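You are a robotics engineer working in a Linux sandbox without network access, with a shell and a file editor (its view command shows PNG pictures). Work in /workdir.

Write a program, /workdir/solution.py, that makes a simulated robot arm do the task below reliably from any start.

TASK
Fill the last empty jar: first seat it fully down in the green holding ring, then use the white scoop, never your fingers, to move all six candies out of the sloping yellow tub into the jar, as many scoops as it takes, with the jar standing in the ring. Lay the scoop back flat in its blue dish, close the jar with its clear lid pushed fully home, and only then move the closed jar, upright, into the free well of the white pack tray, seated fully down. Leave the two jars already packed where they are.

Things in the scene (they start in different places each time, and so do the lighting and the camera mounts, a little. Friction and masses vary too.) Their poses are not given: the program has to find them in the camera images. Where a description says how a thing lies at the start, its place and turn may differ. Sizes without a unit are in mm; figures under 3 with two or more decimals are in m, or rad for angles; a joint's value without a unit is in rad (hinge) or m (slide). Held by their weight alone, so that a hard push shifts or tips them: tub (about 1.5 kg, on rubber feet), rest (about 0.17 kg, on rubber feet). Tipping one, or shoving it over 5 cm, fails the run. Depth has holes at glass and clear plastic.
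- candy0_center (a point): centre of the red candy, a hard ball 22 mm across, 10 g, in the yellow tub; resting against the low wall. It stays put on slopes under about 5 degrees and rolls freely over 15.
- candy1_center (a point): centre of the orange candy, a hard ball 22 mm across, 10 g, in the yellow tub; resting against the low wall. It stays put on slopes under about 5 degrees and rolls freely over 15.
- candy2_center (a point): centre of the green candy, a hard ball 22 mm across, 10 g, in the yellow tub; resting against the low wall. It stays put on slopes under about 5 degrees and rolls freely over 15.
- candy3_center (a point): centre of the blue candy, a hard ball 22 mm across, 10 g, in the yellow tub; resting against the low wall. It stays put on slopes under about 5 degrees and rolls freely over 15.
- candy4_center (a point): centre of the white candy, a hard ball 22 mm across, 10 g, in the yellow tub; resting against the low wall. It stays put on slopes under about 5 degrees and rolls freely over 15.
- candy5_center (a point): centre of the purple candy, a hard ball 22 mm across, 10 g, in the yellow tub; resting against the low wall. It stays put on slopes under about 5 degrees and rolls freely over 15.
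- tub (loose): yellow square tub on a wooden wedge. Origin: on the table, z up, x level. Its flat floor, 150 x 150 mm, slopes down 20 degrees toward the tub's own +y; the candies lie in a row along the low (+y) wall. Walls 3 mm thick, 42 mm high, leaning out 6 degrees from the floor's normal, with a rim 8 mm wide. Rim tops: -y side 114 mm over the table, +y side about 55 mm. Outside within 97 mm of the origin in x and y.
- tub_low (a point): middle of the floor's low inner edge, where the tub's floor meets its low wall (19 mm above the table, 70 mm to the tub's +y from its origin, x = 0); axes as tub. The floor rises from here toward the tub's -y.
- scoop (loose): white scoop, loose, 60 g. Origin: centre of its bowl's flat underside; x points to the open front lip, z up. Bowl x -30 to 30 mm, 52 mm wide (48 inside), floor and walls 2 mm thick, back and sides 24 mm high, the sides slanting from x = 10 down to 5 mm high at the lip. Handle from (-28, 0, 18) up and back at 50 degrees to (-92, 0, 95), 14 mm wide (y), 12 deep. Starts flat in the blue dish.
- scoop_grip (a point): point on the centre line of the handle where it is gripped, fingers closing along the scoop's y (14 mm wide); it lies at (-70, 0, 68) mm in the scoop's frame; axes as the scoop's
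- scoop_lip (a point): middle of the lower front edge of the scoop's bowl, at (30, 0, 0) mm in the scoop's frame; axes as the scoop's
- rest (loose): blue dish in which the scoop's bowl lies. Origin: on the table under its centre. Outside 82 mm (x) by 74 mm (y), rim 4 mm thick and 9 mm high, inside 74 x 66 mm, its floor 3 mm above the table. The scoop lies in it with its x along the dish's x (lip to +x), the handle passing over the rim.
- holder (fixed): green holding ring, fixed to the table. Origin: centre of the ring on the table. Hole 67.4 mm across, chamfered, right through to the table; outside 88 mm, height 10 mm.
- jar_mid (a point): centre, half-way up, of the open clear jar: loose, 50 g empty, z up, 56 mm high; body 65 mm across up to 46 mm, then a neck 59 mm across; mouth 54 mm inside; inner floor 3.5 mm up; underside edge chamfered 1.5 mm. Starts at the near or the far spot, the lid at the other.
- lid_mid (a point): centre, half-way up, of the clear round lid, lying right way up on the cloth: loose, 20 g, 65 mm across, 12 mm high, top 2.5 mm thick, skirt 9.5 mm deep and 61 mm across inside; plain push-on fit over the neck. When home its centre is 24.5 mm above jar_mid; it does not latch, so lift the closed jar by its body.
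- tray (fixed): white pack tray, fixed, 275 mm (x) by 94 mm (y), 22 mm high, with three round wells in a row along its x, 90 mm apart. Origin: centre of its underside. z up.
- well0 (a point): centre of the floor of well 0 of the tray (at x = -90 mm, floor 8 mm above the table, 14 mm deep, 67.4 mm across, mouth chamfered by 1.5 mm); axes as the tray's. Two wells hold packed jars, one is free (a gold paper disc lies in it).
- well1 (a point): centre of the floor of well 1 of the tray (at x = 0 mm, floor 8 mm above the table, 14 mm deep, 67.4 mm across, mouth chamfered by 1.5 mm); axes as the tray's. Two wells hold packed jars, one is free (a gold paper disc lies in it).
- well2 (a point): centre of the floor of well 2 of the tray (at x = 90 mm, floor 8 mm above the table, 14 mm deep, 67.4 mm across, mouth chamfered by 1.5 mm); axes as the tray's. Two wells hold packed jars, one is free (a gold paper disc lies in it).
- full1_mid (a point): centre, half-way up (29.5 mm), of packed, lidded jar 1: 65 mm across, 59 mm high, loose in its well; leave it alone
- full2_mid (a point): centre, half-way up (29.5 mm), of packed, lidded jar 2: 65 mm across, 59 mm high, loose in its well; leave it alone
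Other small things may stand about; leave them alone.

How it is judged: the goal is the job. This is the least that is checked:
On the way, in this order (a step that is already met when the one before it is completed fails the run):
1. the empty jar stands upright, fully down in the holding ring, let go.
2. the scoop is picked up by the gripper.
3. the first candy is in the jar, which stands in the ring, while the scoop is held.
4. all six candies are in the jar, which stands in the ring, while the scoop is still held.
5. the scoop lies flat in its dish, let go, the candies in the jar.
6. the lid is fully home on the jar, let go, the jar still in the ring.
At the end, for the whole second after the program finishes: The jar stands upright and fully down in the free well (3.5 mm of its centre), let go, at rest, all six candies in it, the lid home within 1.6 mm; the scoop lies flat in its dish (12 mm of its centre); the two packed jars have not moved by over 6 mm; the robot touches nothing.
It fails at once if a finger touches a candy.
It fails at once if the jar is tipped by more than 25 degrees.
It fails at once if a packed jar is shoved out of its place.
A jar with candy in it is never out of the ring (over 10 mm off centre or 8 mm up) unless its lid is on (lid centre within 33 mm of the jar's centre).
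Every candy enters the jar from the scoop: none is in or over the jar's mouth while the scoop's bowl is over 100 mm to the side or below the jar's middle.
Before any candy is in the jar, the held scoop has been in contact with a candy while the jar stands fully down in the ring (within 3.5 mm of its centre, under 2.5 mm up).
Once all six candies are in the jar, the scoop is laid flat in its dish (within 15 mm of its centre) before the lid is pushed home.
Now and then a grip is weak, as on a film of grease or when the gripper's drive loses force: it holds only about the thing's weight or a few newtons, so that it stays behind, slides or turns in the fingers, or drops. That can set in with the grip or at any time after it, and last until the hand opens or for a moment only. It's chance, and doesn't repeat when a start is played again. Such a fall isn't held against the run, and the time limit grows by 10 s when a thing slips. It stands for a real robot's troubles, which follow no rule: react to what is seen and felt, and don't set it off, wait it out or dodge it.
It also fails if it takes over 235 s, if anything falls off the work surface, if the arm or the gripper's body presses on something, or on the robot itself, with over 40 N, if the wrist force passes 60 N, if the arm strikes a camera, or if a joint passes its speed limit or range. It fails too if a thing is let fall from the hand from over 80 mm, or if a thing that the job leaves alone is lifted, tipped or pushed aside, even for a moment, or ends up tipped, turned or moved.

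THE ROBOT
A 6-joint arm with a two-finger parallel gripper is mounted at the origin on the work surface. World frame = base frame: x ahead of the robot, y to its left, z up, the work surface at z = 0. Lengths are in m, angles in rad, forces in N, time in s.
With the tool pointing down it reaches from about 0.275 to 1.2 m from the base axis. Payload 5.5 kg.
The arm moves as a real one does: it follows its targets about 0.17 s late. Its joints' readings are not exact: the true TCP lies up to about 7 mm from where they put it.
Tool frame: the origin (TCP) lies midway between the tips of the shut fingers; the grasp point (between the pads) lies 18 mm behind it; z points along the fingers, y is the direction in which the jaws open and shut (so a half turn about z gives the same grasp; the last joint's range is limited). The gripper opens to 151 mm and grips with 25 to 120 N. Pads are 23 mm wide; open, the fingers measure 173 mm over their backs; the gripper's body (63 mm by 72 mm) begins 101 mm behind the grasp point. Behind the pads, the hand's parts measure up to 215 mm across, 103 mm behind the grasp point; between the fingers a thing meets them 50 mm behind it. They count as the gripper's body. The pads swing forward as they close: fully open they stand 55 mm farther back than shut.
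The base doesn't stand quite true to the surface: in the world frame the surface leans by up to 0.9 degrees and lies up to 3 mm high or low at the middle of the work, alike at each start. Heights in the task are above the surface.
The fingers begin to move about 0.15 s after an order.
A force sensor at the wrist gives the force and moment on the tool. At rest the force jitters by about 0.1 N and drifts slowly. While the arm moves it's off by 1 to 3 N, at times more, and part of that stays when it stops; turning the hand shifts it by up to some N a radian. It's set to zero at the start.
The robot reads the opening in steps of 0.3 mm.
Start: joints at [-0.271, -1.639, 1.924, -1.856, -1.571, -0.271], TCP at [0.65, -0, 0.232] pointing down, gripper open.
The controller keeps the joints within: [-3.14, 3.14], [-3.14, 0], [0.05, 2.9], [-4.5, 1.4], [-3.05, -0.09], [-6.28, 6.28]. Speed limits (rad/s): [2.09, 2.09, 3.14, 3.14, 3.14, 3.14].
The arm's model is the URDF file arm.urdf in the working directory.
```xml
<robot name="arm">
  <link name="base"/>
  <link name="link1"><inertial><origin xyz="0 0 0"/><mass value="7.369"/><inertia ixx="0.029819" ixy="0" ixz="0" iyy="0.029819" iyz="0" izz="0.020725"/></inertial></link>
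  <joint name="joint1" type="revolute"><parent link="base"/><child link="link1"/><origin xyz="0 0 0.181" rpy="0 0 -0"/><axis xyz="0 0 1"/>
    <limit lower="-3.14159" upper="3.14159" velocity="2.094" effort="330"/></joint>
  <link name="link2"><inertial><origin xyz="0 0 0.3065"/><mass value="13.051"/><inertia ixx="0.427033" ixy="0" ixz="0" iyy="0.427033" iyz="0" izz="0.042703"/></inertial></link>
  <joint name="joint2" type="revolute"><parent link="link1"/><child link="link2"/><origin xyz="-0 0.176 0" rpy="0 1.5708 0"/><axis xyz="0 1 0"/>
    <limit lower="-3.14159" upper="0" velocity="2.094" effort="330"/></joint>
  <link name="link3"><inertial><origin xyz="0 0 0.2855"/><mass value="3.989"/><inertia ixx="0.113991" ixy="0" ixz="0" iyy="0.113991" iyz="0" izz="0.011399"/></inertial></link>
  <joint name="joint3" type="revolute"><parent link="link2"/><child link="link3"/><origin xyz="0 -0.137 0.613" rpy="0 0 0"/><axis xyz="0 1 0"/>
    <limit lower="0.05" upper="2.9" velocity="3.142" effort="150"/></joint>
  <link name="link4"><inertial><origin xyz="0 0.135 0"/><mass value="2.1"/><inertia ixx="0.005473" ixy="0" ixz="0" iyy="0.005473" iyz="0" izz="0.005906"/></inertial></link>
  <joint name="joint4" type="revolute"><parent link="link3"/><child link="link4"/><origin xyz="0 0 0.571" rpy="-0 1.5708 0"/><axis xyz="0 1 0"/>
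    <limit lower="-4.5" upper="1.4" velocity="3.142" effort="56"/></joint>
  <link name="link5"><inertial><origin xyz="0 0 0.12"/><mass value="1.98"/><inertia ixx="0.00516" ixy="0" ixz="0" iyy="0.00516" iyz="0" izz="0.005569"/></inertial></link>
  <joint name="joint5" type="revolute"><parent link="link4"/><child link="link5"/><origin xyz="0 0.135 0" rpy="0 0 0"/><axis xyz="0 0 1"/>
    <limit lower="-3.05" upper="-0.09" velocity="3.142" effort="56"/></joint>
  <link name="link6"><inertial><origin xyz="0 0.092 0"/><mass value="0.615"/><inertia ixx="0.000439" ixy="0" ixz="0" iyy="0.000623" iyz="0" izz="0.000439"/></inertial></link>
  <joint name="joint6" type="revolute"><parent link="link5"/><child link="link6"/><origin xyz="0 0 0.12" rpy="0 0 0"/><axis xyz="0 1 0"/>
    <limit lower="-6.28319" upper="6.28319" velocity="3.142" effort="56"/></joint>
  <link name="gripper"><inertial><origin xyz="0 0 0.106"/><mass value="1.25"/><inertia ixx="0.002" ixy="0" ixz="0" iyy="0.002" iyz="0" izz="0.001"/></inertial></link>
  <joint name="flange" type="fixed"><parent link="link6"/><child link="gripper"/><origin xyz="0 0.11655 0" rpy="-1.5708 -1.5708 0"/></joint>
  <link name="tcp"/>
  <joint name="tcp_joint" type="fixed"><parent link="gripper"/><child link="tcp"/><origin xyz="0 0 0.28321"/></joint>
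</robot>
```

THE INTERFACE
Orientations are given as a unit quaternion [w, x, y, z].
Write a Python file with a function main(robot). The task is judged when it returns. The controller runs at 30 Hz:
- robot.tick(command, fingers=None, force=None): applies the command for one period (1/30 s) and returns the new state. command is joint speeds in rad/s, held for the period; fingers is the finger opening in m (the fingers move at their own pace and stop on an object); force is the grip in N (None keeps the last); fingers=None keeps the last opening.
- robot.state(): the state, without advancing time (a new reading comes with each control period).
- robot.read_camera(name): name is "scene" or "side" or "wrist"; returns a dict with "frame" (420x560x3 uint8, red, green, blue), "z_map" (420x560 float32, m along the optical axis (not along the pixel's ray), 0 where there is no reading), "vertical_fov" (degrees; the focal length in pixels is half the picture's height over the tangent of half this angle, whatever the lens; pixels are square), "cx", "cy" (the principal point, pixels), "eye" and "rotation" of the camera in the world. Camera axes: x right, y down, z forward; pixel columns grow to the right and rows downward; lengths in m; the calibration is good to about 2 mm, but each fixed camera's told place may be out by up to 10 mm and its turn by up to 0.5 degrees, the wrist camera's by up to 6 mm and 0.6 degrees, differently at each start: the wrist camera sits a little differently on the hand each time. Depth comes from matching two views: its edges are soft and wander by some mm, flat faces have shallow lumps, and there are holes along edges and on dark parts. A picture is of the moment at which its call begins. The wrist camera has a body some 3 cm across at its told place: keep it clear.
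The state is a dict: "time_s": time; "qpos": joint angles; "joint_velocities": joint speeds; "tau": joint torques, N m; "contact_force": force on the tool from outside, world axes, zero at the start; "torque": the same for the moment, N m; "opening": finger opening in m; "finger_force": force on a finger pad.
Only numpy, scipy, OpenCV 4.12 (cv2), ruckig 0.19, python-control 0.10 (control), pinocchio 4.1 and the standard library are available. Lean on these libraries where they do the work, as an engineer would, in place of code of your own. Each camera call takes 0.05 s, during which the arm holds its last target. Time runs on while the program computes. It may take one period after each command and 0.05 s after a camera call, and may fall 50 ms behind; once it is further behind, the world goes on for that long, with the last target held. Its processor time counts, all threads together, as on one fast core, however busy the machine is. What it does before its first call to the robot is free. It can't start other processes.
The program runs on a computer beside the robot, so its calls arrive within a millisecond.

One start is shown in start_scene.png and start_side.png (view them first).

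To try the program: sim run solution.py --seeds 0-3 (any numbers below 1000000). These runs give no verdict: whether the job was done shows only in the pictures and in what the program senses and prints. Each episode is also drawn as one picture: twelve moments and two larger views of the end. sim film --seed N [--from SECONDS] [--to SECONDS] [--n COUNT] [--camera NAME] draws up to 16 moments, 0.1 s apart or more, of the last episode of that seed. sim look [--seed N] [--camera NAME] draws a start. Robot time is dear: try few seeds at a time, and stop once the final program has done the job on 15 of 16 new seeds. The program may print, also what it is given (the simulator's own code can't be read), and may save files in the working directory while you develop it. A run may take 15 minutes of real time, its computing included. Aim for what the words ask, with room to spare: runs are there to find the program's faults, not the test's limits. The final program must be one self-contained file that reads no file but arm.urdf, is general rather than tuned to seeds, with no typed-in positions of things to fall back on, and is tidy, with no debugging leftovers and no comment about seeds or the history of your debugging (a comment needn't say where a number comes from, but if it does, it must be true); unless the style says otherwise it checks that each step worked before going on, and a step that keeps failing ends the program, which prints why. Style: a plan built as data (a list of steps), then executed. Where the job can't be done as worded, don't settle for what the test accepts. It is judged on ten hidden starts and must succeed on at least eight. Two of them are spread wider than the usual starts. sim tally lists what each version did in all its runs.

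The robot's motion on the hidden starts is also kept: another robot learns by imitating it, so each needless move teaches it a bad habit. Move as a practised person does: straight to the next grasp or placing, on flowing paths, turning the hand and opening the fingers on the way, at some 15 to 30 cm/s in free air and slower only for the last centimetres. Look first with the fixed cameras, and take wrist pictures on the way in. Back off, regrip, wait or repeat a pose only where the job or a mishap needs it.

```bash
cd /workdir; ls -la; sim --help; nproc; python3 --version
```

View /workdir/start_scene.png

View /workdir/start_side.png

```text
total 744
drwxr-xr-x  3 agent agent   4096 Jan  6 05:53 .
drwxr-xr-x 23 root  root    4096 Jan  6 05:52 ..
-rw-r--r--  1 agent agent   2863 Jan  1  1970 arm.urdf
drwxr-xr-x  2 agent agent   4096 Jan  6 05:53 pics
-rw-r--r--  1 agent agent 367527 Jan  1  1970 start_scene.png
-rw-r--r--  1 agent agent 376165 Jan  1  1970 start_side.png
usage: sim [-h] {run,look,film,tally} ...

positional arguments:
  {run,look,film,tally}

options:
  -h, --help            show this help message and exit
4
Python 3.13.15
```

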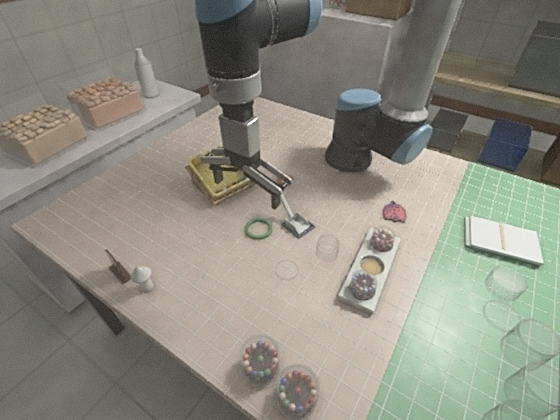

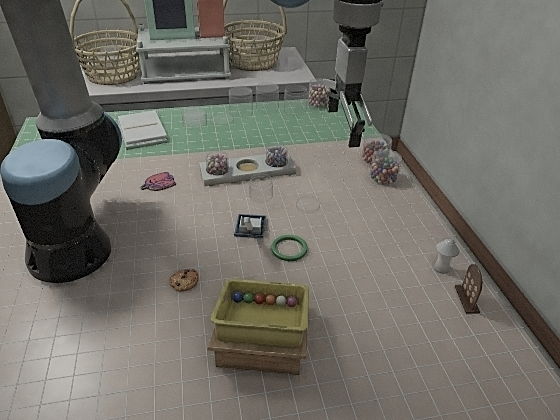

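```bash
cd /workdir; sim run --help; sim look --help; sim film --help; sim tally --help; ls pics; python3 -c "import cv2,scipy,pinocchio,ruckig;print(scipy.__version__)"; python3 -c "import matplotlib; print(matplotlib.__version__)"; python3 -c "import mujoco"; pip list 2>/dev/null
```

```text
usage: sim run [-h] [--seeds SEEDS] [--film] program

positional arguments:
  program

options:
  -h, --help     show this help message and exit
  --seeds SEEDS
  --film
usage: sim look [-h] [--seed SEED] [--camera CAMERA]

options:
  -h, --help       show this help message and exit
  --seed SEED
  --camera CAMERA
usage: sim film [-h] [--seed SEED] [--from START] [--to STOP] [--n N]
                [--camera CAMERA]

options:
  -h, --help       show this help message and exit
  --seed SEED
  --from START
  --to STOP
  --n N
  --camera CAMERA
usage: sim tally [-h] [program]

positional arguments:
  program

options:
  -h, --help  show this help message and exit
1.16.1
3.11.2
```

```bash
cd /workdir; mkdir -p dev data; cat > dev/cap.py <<'E'
import numpy as np, pickle, time
def main(robot):
    d={'state':robot.state()}
    for n in ['scene','side','wrist']:
        d[n]=robot.read_camera(n)
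    d['scene2']=robot.read_camera('scene')
    print(d['state'])
    for n in ['scene','side','wrist']:
        print(n,{k:v for k,v in d[n].items() if k not in('frame','z_map')})
    pickle.dump(d,open('data/start_%d.pkl'%int(abs(d['scene']['eye'][0])*1e6),'wb'))
E
time sim run dev/cap.py --seeds 0-5; ls -lat data pics
```

```text
seed 0: ran (1.5 s)
  peaks (forces smoothed over 0.04 s; joint_speed as a share of its limit): {'wrist_N': 0.02, 'joint_speed': 0.0}
  printed:
    {'time_s': 0.0, 'qpos': array([-0.27100112, -1.63870028,  1.92420215, -1.85629984, -1.57079809,
           -0.27100286]), 'joint_velocities': array([ 7.18083483e-04, -4.57511753e-04, -1.96628534e-03, -4.13854833e-05,
           -1.65661573e-03, -3.03545185e-05]), 'tau': array([-3.54469878e-01, -4.09189323e+01, -4.70308266e+01, -4.52725762e+00,
           -2.43930324e-02,  1.49406512e-02]), 'contact_force': array([0., 0., 0.]), 'torque': array([-4.26050118e-05, -5.99466128e-04,  3.62623295e-04]), 'finger_force': 0.0, 'opening': 0.15092}
    scene {'vertical_fov': 65.66257708042262, 'cx': 280.86698862698506, 'cy': 209.80940629901912, 'eye': array([1.08997309, 0.33383808, 0.77971496]), 'rotation': array([-0.19041064,  0.45150595,  0.80957168, -0.32323345])}
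    side {'vertical_fov': 47.56730088765774, 'cx': 277.4725339228768, 'cy': 208.6563232141566, 'eye': array([ 0.28366428, -0.90633741,  0.76974372]), 'rotation': array([-0.43995989,  0.88930809, -0.11452596,  0.04949967])}
    wrist {'vertical_fov': 69.14368702071421, 'cx': 281.2995809342862, 'cy': 207.7400628593154, 'eye': array([ 0.74641172, -0.00429084,  0.45556843]), 'rotation': array([ 0.12606135,  0.69598391, -0.69545117, -0.12673838])}
seed 1: ran (1.5 s)
  peaks (forces smoothed over 0.04 s; joint_speed as a share of its limit): {'wrist_N': 0.02, 'joint_speed': 0.0}
  printed:
    {'time_s': 0.0, 'qpos': array([-0.27099977, -1.63869904,  1.92420025, -1.8563012 , -1.57079771,
           -0.27099927]), 'joint_velocities': array([-0.00022883,  0.00020999, -0.00176433,  0.00047152,  0.00097834,
            0.00116443]), 'tau': array([-3.46358156e-01, -4.09679838e+01, -4.70123128e+01, -4.52170248e+00,
            1.69425004e-02,  3.48121529e-02]), 'contact_force': array([0., 0., 0.]), 'torque': array([0.00694815, 0.00463184, 0.00261814]), 'finger_force': 0.0, 'opening': 0.15092}
    scene {'vertical_fov': 65.66257708042262, 'cx': 280.86698862698506, 'cy': 209.80940629901912, 'eye': array([1.07587074, 0.3557883 , 0.77647595]), 'rotation': array([-0.16864166,  0.44191507,  0.82019752, -0.32178734])}
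    side {'vertical_fov': 47.56730088765774, 'cx': 277.4725339228768, 'cy': 208.6563232141566, 'eye': array([ 0.30027216, -0.909281  ,  0.76609862]), 'rotation': array([-0.44456398,  0.889502  , -0.09549643,  0.04504985])}
    wrist {'vertical_fov': 69.14368702071421, 'cx': 281.2995809342862, 'cy': 207.7400628593154, 'eye': array([ 0.74641163, -0.00429323,  0.4555699 ]), 'rotation': array([ 0.12606135,  0.69598391, -0.69545117, -0.12673838])}
seed 2: ran (1.5 s)
  peaks (forces smoothed over 0.04 s; joint_speed as a share of its limit): {'wrist_N': 0.02, 'joint_speed': 0.0}
  printed:
    {'time_s': 0.0, 'qpos': array([-0.27099794, -1.63869899,  1.92420113, -1.85629997, -1.57079919,
           -0.27099818]), 'joint_velocities': array([-0.00039958, -0.00064493,  0.00027574,  0.00102256,  0.00031484,
           -0.00103721]), 'tau': array([-3.54335499e-01, -4.10009568e+01, -4.70322884e+01, -4.52800333e+00,
           -2.09988306e-02, -2.69670822e-02]), 'contact_force': array([0., 0., 0.]), 'torque': array([-0.00010666,  0.00100941,  0.00076119]), 'finger_force': 0.0, 'opening': 0.15092}
    scene {'vertical_fov': 65.66257708042262, 'cx': 280.86698862698506, 'cy': 209.80940629901912, 'eye': array([1.06125855, 0.36339436, 0.77043391]), 'rotation': array([-0.18363184,  0.43071587,  0.82208734, -0.32393763])}
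    side {'vertical_fov': 47.56730088765774, 'cx': 277.4725339228768, 'cy': 208.6563232141566, 'eye': array([ 0.28633422, -0.89599702,  0.7749956 ]), 'rotation': array([-0.44796799,  0.88714832, -0.09240205,  0.0612731 ])}
    wrist {'vertical_fov': 69.14368702071421, 'cx': 281.2995809342862, 'cy': 207.7400628593154, 'eye': array([ 0.74641134, -0.00429267,  0.45557   ]), 'rotation': array([ 0.12606135,  0.69598391, -0.69545117, -0.12673838])}
seed 3: ran (1.5 s)
  peaks (forces smoothed over 0.04 s; joint_speed as a share of its limit): {'wrist_N': 0.02, 'joint_speed': 0.0}
  printed:
    {'time_s': 0.0, 'qpos': array([-0.27099925, -1.63869923,  1.92419977, -1.85630013, -1.57079588,
           -0.27099999]), 'joint_velocities': array([-0.00062509,  0.00065277, -0.00044517,  0.00129513, -0.00078537,
           -0.00071565]), 'tau': array([-3.85643447e-01, -4.10563547e+01, -4.70407156e+01, -4.48603698e+00,
           -3.34713086e-03, -5.38625147e-03]), 'contact_force': array([0., 0., 0.]), 'torque': array([-0.0054699 ,  0.00085674,  0.00416984]), 'finger_force': 0.0, 'opening': 0.15092}
    scene {'vertical_fov': 65.66257708042262, 'cx': 280.86698862698506, 'cy': 209.80940629901912, 'eye': array([1.0795623 , 0.36407725, 0.77150202]), 'rotation': array([-0.17919693,  0.43105314,  0.81684409, -0.3388914 ])}
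    side {'vertical_fov': 47.56730088765774, 'cx': 277.4725339228768, 'cy': 208.6563232141566, 'eye': array([ 0.30101771, -0.89194243,  0.76465846]), 'rotation': array([-0.43953134,  0.89252878, -0.08675812,  0.05174571])}
    wrist {'vertical_fov': 69.14368702071421, 'cx': 281.2995809342862, 'cy': 207.7400628593154, 'eye': array([ 0.74641101, -0.00429113,  0.45556962]), 'rotation': array([ 0.12606135,  0.69598391, -0.69545117, -0.12673838])}
seed 4: ran (1.5 s)
  peaks (forces smoothed over 0.04 s; joint_speed as a share of its limit): {'wrist_N': 0.02, 'joint_speed': 0.0}
  printed:
    {'time_s': 0.0, 'qpos': array([-0.27099945, -1.63869898,  1.92420074, -1.85629904, -1.57079743,
           -0.27100008]), 'joint_velocities': array([-1.16306515e-04,  2.92862899e-04, -9.84505234e-04, -8.27074097e-05,
           -1.14686532e-03,  2.95366441e-04]), 'tau': array([-3.60859046e-01, -4.10299802e+01, -4.70408831e+01, -4.51316935e+00,
           -5.44518826e-02, -2.04915997e-02]), 'contact_force': array([0., 0., 0.]), 'torque': array([ 0.00097032, -0.00181481,  0.00849245]), 'finger_force': 0.0, 'opening': 0.15092}
    scene {'vertical_fov': 65.66257708042262, 'cx': 280.86698862698506, 'cy': 209.80940629901912, 'eye': array([1.10264582, 0.35353756, 0.7692206 ]), 'rotation': array([-0.20285207,  0.43974083,  0.80403909, -0.34496402])}
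    side {'vertical_fov': 47.56730088765774, 'cx': 277.4725339228768, 'cy': 208.6563232141566, 'eye': array([ 0.27663335, -0.89915793,  0.76430159]), 'rotation': array([-0.43795789,  0.88844766, -0.12653571,  0.05331378])}
    wrist {'vertical_fov': 69.14368702071421, 'cx': 281.2995809342862, 'cy': 207.7400628593154, 'eye': array([ 0.746412  , -0.00429457,  0.45557011]), 'rotation': array([ 0.12606135,  0.69598391, -0.69545117, -0.12673838])}
seed 5: ran (1.61 s, 0.11 s of it while the program computed)
  peaks (forces smoothed over 0.04 s; joint_speed as a share of its limit): {'wrist_N': 0.02, 'joint_speed': 0.0}
  printed:
    {'time_s': 0.0, 'qpos': array([-0.27099915, -1.63870042,  1.92420039, -1.8563022 , -1.57079717,
           -0.27100179]), 'joint_velocities': array([ 4.05430614e-04,  1.41374911e-03, -1.26259906e-03, -6.93646781e-04,
           -9.28401046e-05, -5.18841102e-05]), 'tau': array([-3.57159010e-01, -4.10985384e+01, -4.70783500e+01, -4.49592840e+00,
           -6.44915800e-02,  1.73930787e-02]), 'contact_force': array([0., 0., 0.]), 'torque': array([-0.00817305, -0.00287455, -0.00069728]), 'finger_force': 0.0, 'opening': 0.15092}
    scene {'vertical_fov': 65.66257708042262, 'cx': 280.86698862698506, 'cy': 209.80940629901912, 'eye': array([1.10407945, 0.35760481, 0.77494039]), 'rotation': array([-0.18489507,  0.43558954,  0.81266138, -0.34008388])}
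    side {'vertical_fov': 47.56730088765774, 'cx': 277.4725339228768, 'cy': 208.6563232141566, 'eye': array([ 0.28791669, -0.91032675,  0.7865349 ]), 'rotation': array([-0.4457573 ,  0.88865719, -0.09808853,  0.04435608])}
    wrist {'vertical_fov': 69.14368702071421, 'cx': 281.2995809342862, 'cy': 207.7400628593154, 'eye': array([ 0.74641124, -0.00429097,  0.4555692 ]), 'rotation': array([ 0.12606135,  0.69598391, -0.69545117, -0.12673838])}
6 run
data:
total 38624
-rw-r--r-- 1 agent agent 6587360 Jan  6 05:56 start_1104079.pkl
-rw-r--r-- 1 agent agent 6587360 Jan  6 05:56 start_1102645.pkl
drwxr-xr-x 2 agent agent    4096 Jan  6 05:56 .
-rw-r--r-- 1 agent agent 6587360 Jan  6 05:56 start_1079562.pkl
-rw-r--r-- 1 agent agent 6587360 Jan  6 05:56 start_1089973.pkl
-rw-r--r-- 1 agent agent 6587360 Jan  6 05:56 start_1061258.pkl
-rw-r--r-- 1 agent agent 6587360 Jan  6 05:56 start_1075870.pkl
drwxr-xr-x 6 agent agent    4096 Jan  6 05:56 ..

pics:
total 8
drwxr-xr-x 6 agent agent 4096 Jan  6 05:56 ..
drwxr-xr-x 2 agent agent 4096 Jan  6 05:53 .

real	0m28.798s
user	0m0.026s
sys	0m0.019s
```

```bash
cd /workdir; ls -R . | head -40; cd data; i=0; for f in 1089973 1075870 1061258 1079562 1102645 1104079; do mv start_$f.pkl s$i.pkl; i=$((i+1)); done; cd ..
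cat > dev/u.py <<'E'
import numpy as np,pickle,cv2
from scipy.spatial.transform import Rotation as Rot
def load(f): return pickle.load(open(f,'rb'))
def cam(c):
    f=210/np.tan(np.radians(c['vertical_fov'])/2); R=Rot.from_quat(c['rotation'],scalar_first=True).as_matrix()
    return f,R,np.array(c['eye'])
def cloud(c):
    f,R,e=cam(c); v,u=np.mgrid[:420,:560]
    d=np.stack([(u-c['cx'])/f,(v-c['cy'])/f,np.ones_like(u)],-1)
    return (d*c['z_map'][...,None])@R.T+e
def proj(c,P):
    f,R,e=cam(c); q=(P-e)@R
    return np.stack([q[...,0]/q[...,2]*f+c['cx'],q[...,1]/q[...,2]*f+c['cy']],-1)
def ortho(c,z=0,x=(0.15,0.85),y=(-0.45,0.5),r=0.001):
    X,Y=np.meshgrid(np.arange(*x,r),np.arange(*y,r),indexing='ij')
    uv=proj(c,np.stack([X,Y,X*0+z],-1)).astype(np.float32)
    return cv2.remap(c['frame'],uv[...,0],uv[...,1],cv2.INTER_CUBIC)
def save(n,im): cv2.imwrite('/workdir/pics/'+n+'.png',im[...,::-1] if im.ndim==3 else im)
def hmap(c,lo=-0.02,hi=0.12):
    z=cloud(c)[...,2]; im=cv2.applyColorMap((np.clip((z-lo)/(hi-lo),0,1)*255).astype(np.uint8),cv2.COLORMAP_TURBO)[...,::-1].copy(); im[c['z_map']==0]=0
    return im
def up(im,s=2): return cv2.resize(im,None,fx=s,fy=s,interpolation=cv2.INTER_CUBIC)
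E
cat > dev/v.py <<'E'
from u import *
d=load('data/s0.pkl')
save('a',np.vstack([np.hstack([d[n]['frame'] for n in ['scene','side','wrist']]),np.hstack([hmap(d[n]) for n in ['scene','side','wrist']])]))
D=[load(f'data/s{i}.pkl') for i in range(6)]
save('b',np.vstack([np.hstack([D[i+j][n]['frame'] for i in range(3)]) for j in(0,3) for n in['scene','side'] ]))
E
python3 dev/v.py
```

View /workdir/pics/a.png

View /workdir/pics/b.png

```text
.:
arm.urdf
data
dev
pics
start_scene.png
start_side.png

./data:
start_1061258.pkl
start_1075870.pkl
start_1079562.pkl
start_1089973.pkl
start_1102645.pkl
start_1104079.pkl

./dev:
cap.py

./pics:
```

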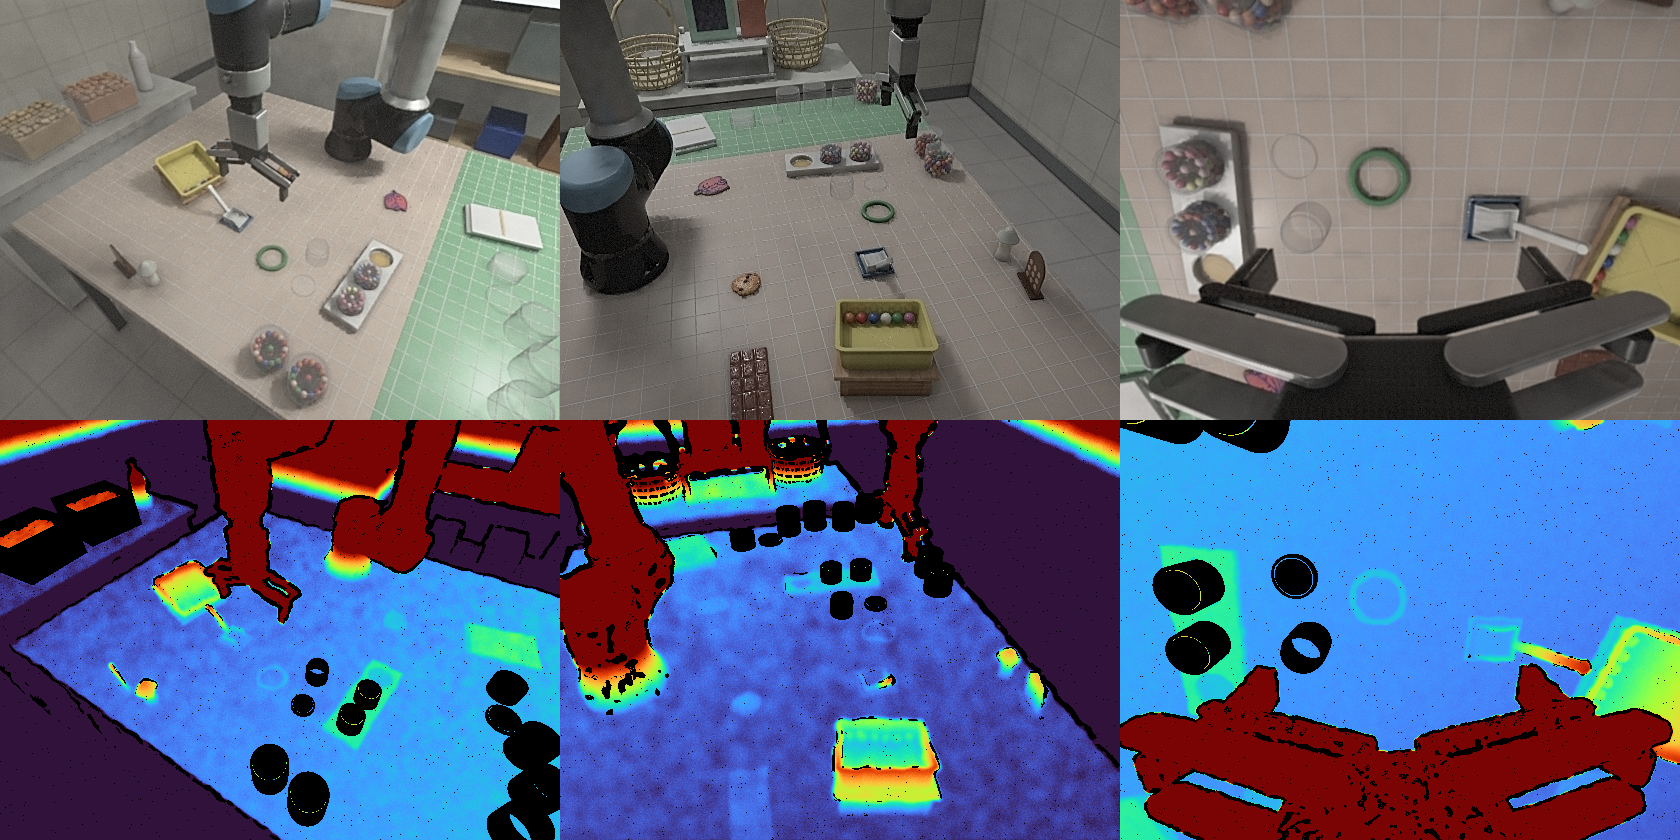

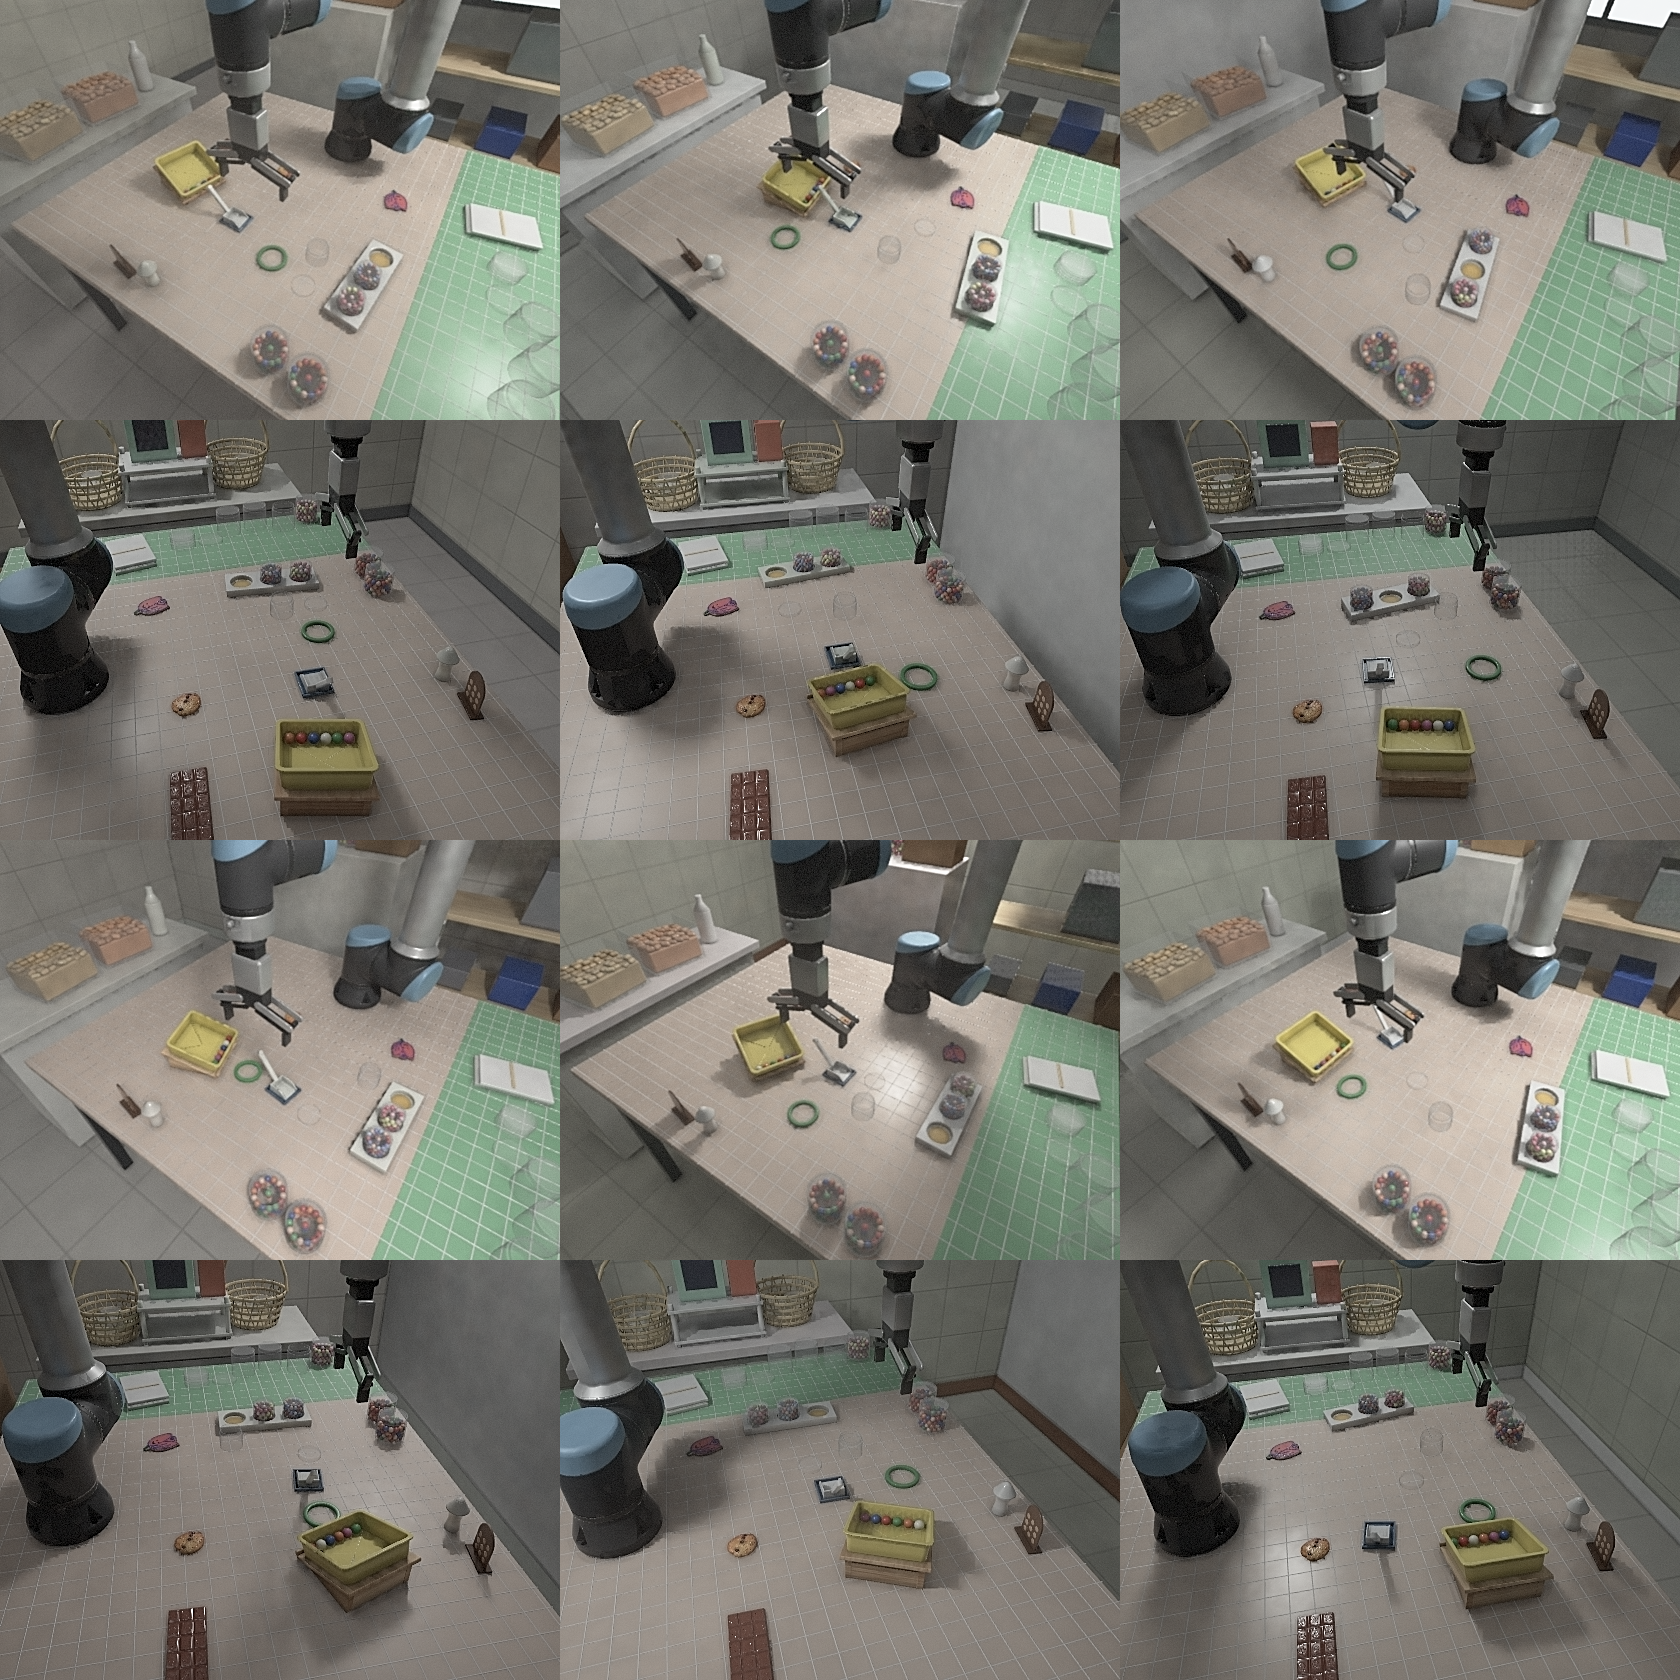

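```bash
cd /workdir; cat > dev/v.py <<'E'
from u import *
D=[load(f'data/s{i}.pkl') for i in range(6)]
save('a',np.vstack([np.hstack([D[i+j]['wrist']['frame'] for i in range(3)]) for j in(0,3)]))
d=D[0]
save('b',np.vstack([np.hstack([ortho(d[n])[::-1,::-1] for n in ['scene','side']]),np.hstack([ortho(d['wrist'])[::-1,::-1],ortho(D[3]['wrist'])[::-1,::-1]])]))
for d in D:
  for n in ['scene','side','wrist']:
    c=d[n];P=cloud(c); m=(c['z_map']>0)&(abs(P[...,2])<0.025)&(P[...,0]>0.25)&(P[...,0]<0.8)&(abs(P[...,1])<0.4)
    p=P[m]; A=np.c_[p[:,0]-0.55,p[:,1],np.ones(len(p))]; k=np.ones(len(p),bool)
    for i in range(6):
        w=np.linalg.lstsq(A[k],p[k,2],rcond=None)[0]; r=p[:,2]-A@w; k=abs(r)<2.5*r[k].std()
    print(n,np.degrees(w[:2]).round(2),(w[2]*1e3).round(1),(r[k].std()*1e3).round(2),end=' | ')
  print()
E
python3 dev/v.py
```

View /workdir/pics/a.png

View /workdir/pics/b.png

```text
scene [0.05 0.98] 3.3 2.02 | side [-0.17  0.77] -4.9 2.4 | wrist [0.61 0.68] 6.1 0.88 | 
scene [0.34 0.66] -9.1 1.89 | side [0.16 0.6 ] -5.2 2.31 | wrist [0.58 0.33] 3.3 0.87 | 
scene [0.14 0.97] -5.5 1.87 | side [0.57 0.68] -2.7 2.74 | wrist [ 0.75 -0.1 ] 0.3 0.89 | 
scene [0.38 0.4 ] -3.1 1.95 | side [0.36 0.14] -8.8 2.33 | wrist [0.56 0.44] 4.7 0.88 | 
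scene [-0.08  0.47] 6.9 1.94 | side [0.08 0.75] -3.9 2.26 | wrist [0.55 0.33] -1.9 0.9 | 
scene [0.06 0.36] 8.9 2.02 | side [0.48 0.81] 6.3 2.56 | wrist [0.76 0.1 ] 0.7 0.89 |
```

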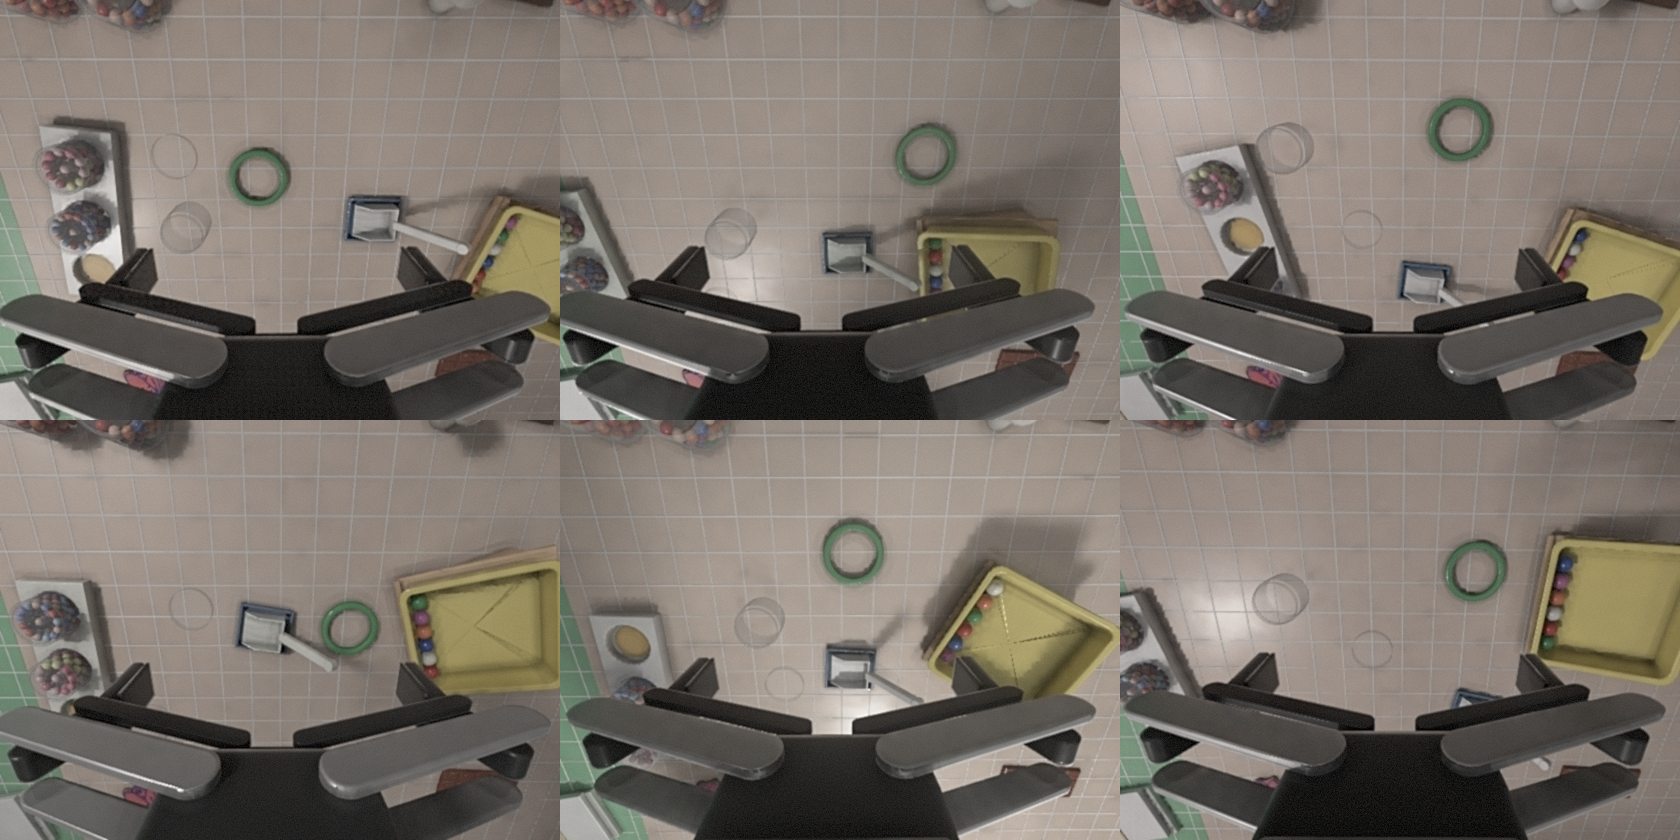

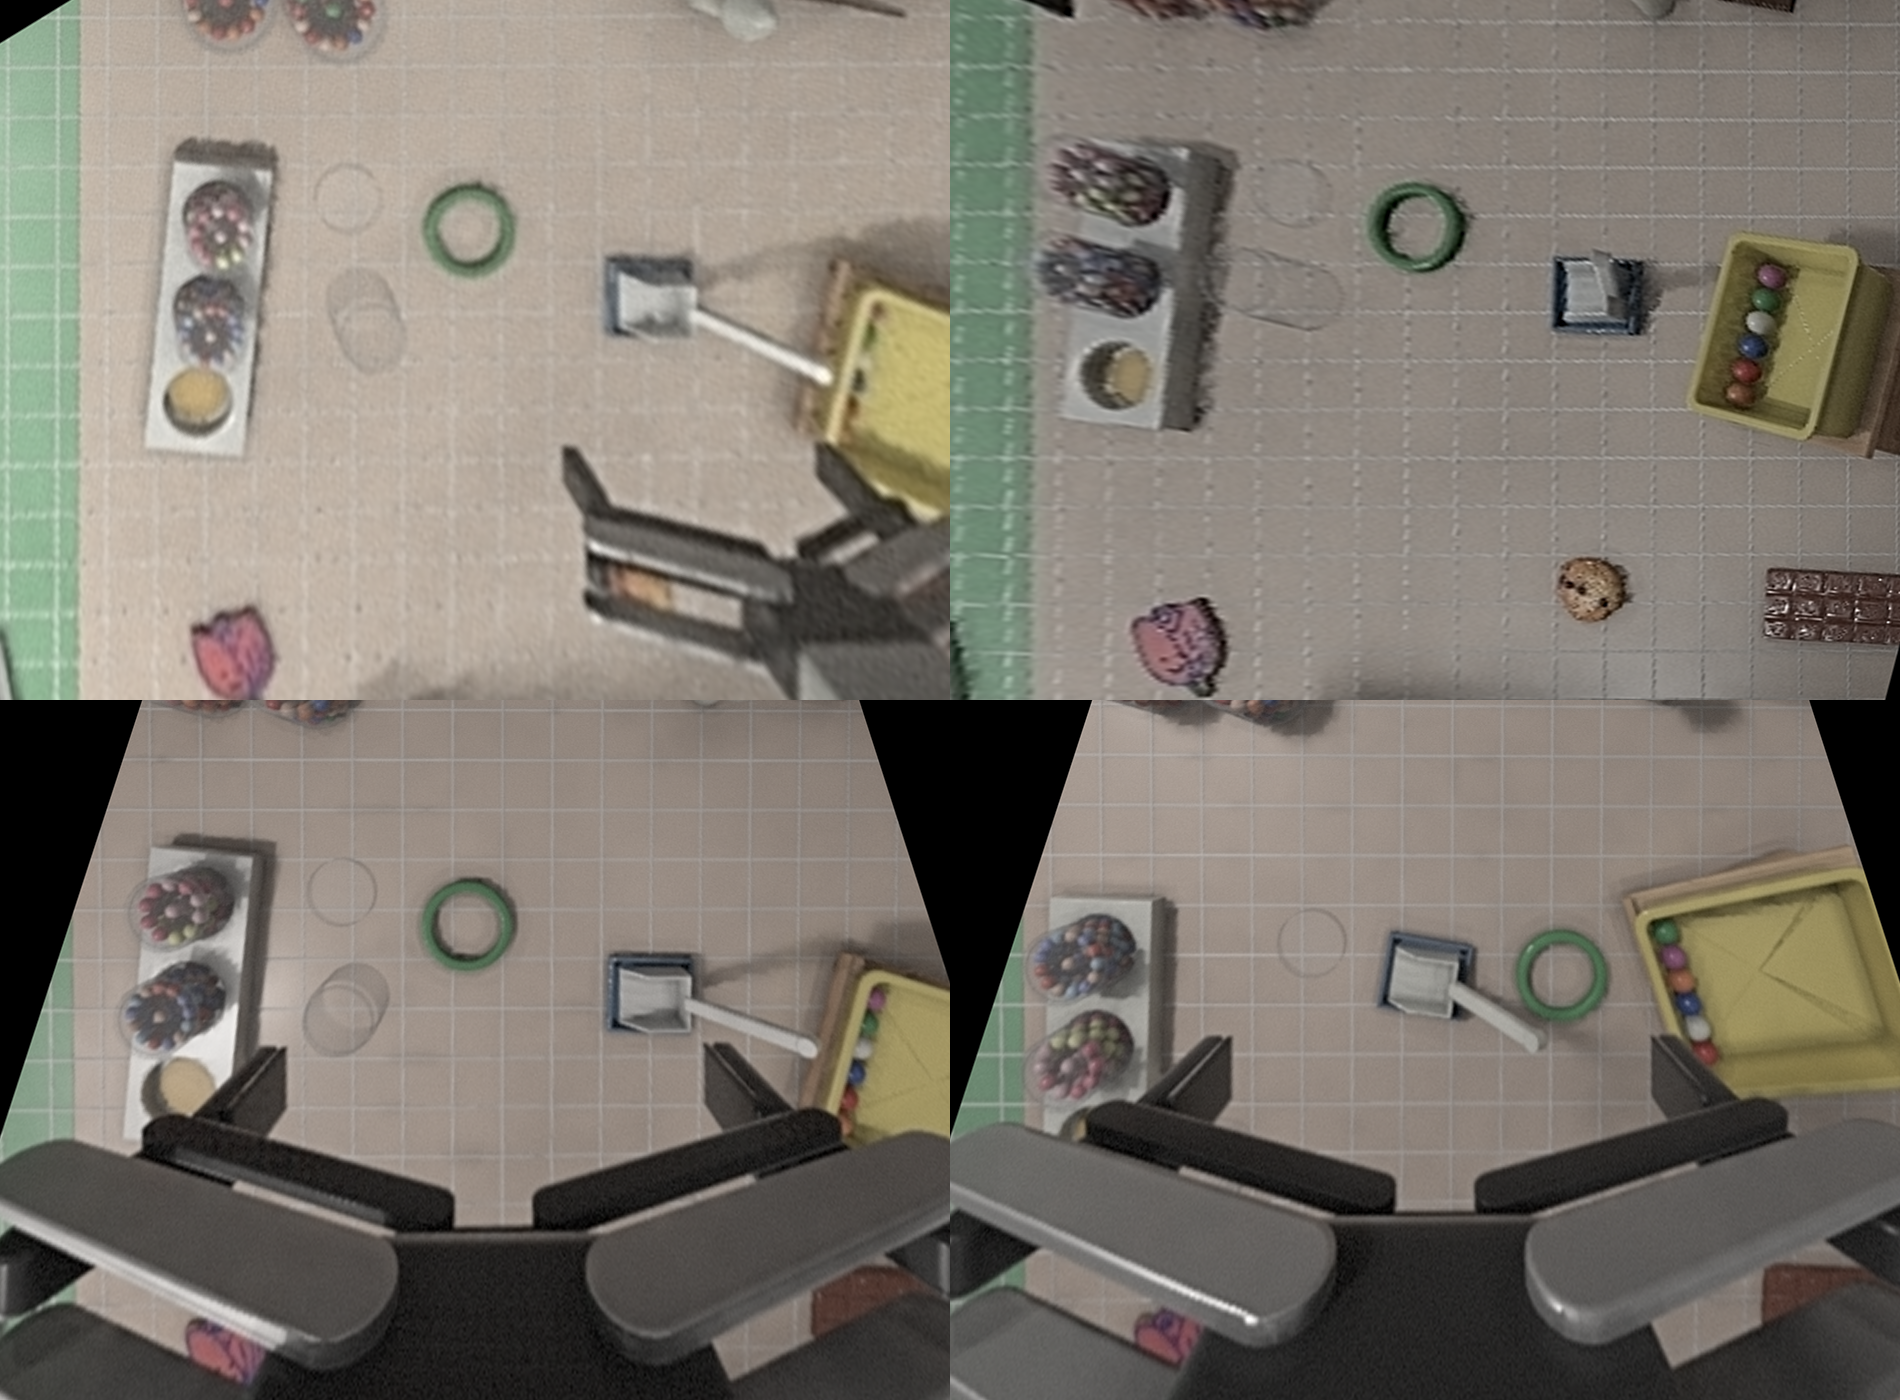

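```bash
cd /workdir; cat > dev/v.py <<'E'
from u import *
import pinocchio as pin
import matplotlib; matplotlib.use('Agg'); import matplotlib.pyplot as plt
D=[load(f'data/s{i}.pkl') for i in range(6)]
m=pin.buildModelFromUrdf('arm.urdf');dd=m.createData();pin.framesForwardKinematics(m,dd,D[0]['state']['qpos']);T=dd.oMf[m.getFrameId('tcp')].homogeneous
print(T.round(4))
f,R,e=cam(D[0]['wrist']);print(f,T[:3,:3].T@R,T[:3,:3].T@(e-T[:3,3]))
fig,ax=plt.subplots(3,3,figsize=(18,14))
for j,n in enumerate(['scene','side','wrist']):
  rs=[]
  for d in D:
    c=d[n];P=cloud(c); m=(c['z_map']>0)&(abs(P[...,2])<0.025)
    p=P[m]; A=np.c_[p[:,0]-0.55,p[:,1],np.ones(len(p))]; k=np.ones(len(p),bool)
    for i in range(6):
        w=np.linalg.lstsq(A[k],p[k,2],rcond=None)[0]; r=p[:,2]-A@w; k=abs(r)<2.5*r[k].std()
    im=np.full(m.shape,np.nan);im[m]=r; rs.append(im)
  ax[0,j].imshow(np.nanmedian(rs,0)*1e3,vmin=-3,vmax=3,cmap='RdBu')
for d in D:
    c=d['wrist'];P=(cloud(c)-T[:3,3])@T[:3,:3]; m=(c['z_map']>0)&(P[...,2]<0.02)&(P[...,2]>-0.11); p=P[m]*1e3
    ax[1,0].plot(p[:,1],p[:,2],',');ax[1,1].plot(p[:,1],p[:,0],',');ax[1,2].plot(p[:,0],p[:,2],',')
ax[2,0].imshow(D[0]['wrist']['frame'][230:310,90:190]);ax[2,1].imshow(D[0]['wrist']['z_map'][230:310,90:190],vmin=0.14,vmax=0.21);ax[2,2].imshow(D[4]['wrist']['frame'][220:300,370:470])
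plt.tight_layout();plt.savefig('pics/a.png',dpi=90)
E
python3 dev/v.py 2>&1 | grep -v Warn
```

View /workdir/pics/a.png

```text
  ax[0,j].imshow(np.nanmedian(rs,0)*1e3,vmin=-3,vmax=3,cmap='RdBu')
[[ 1.     0.    -0.     0.65 ]
 [ 0.    -1.    -0.    -0.   ]
 [-0.     0.    -1.     0.232]
 [ 0.     0.     0.     1.   ]]
304.73260771556056 [[ 5.64711234e-04 -9.36094117e-01 -3.51749179e-01]
 [ 9.99999257e-01  9.08712672e-04 -8.12879712e-04]
 [ 1.08057085e-03 -3.51748459e-01  9.36093934e-01]] [ 0.09639658  0.00428402 -0.22356014]
```

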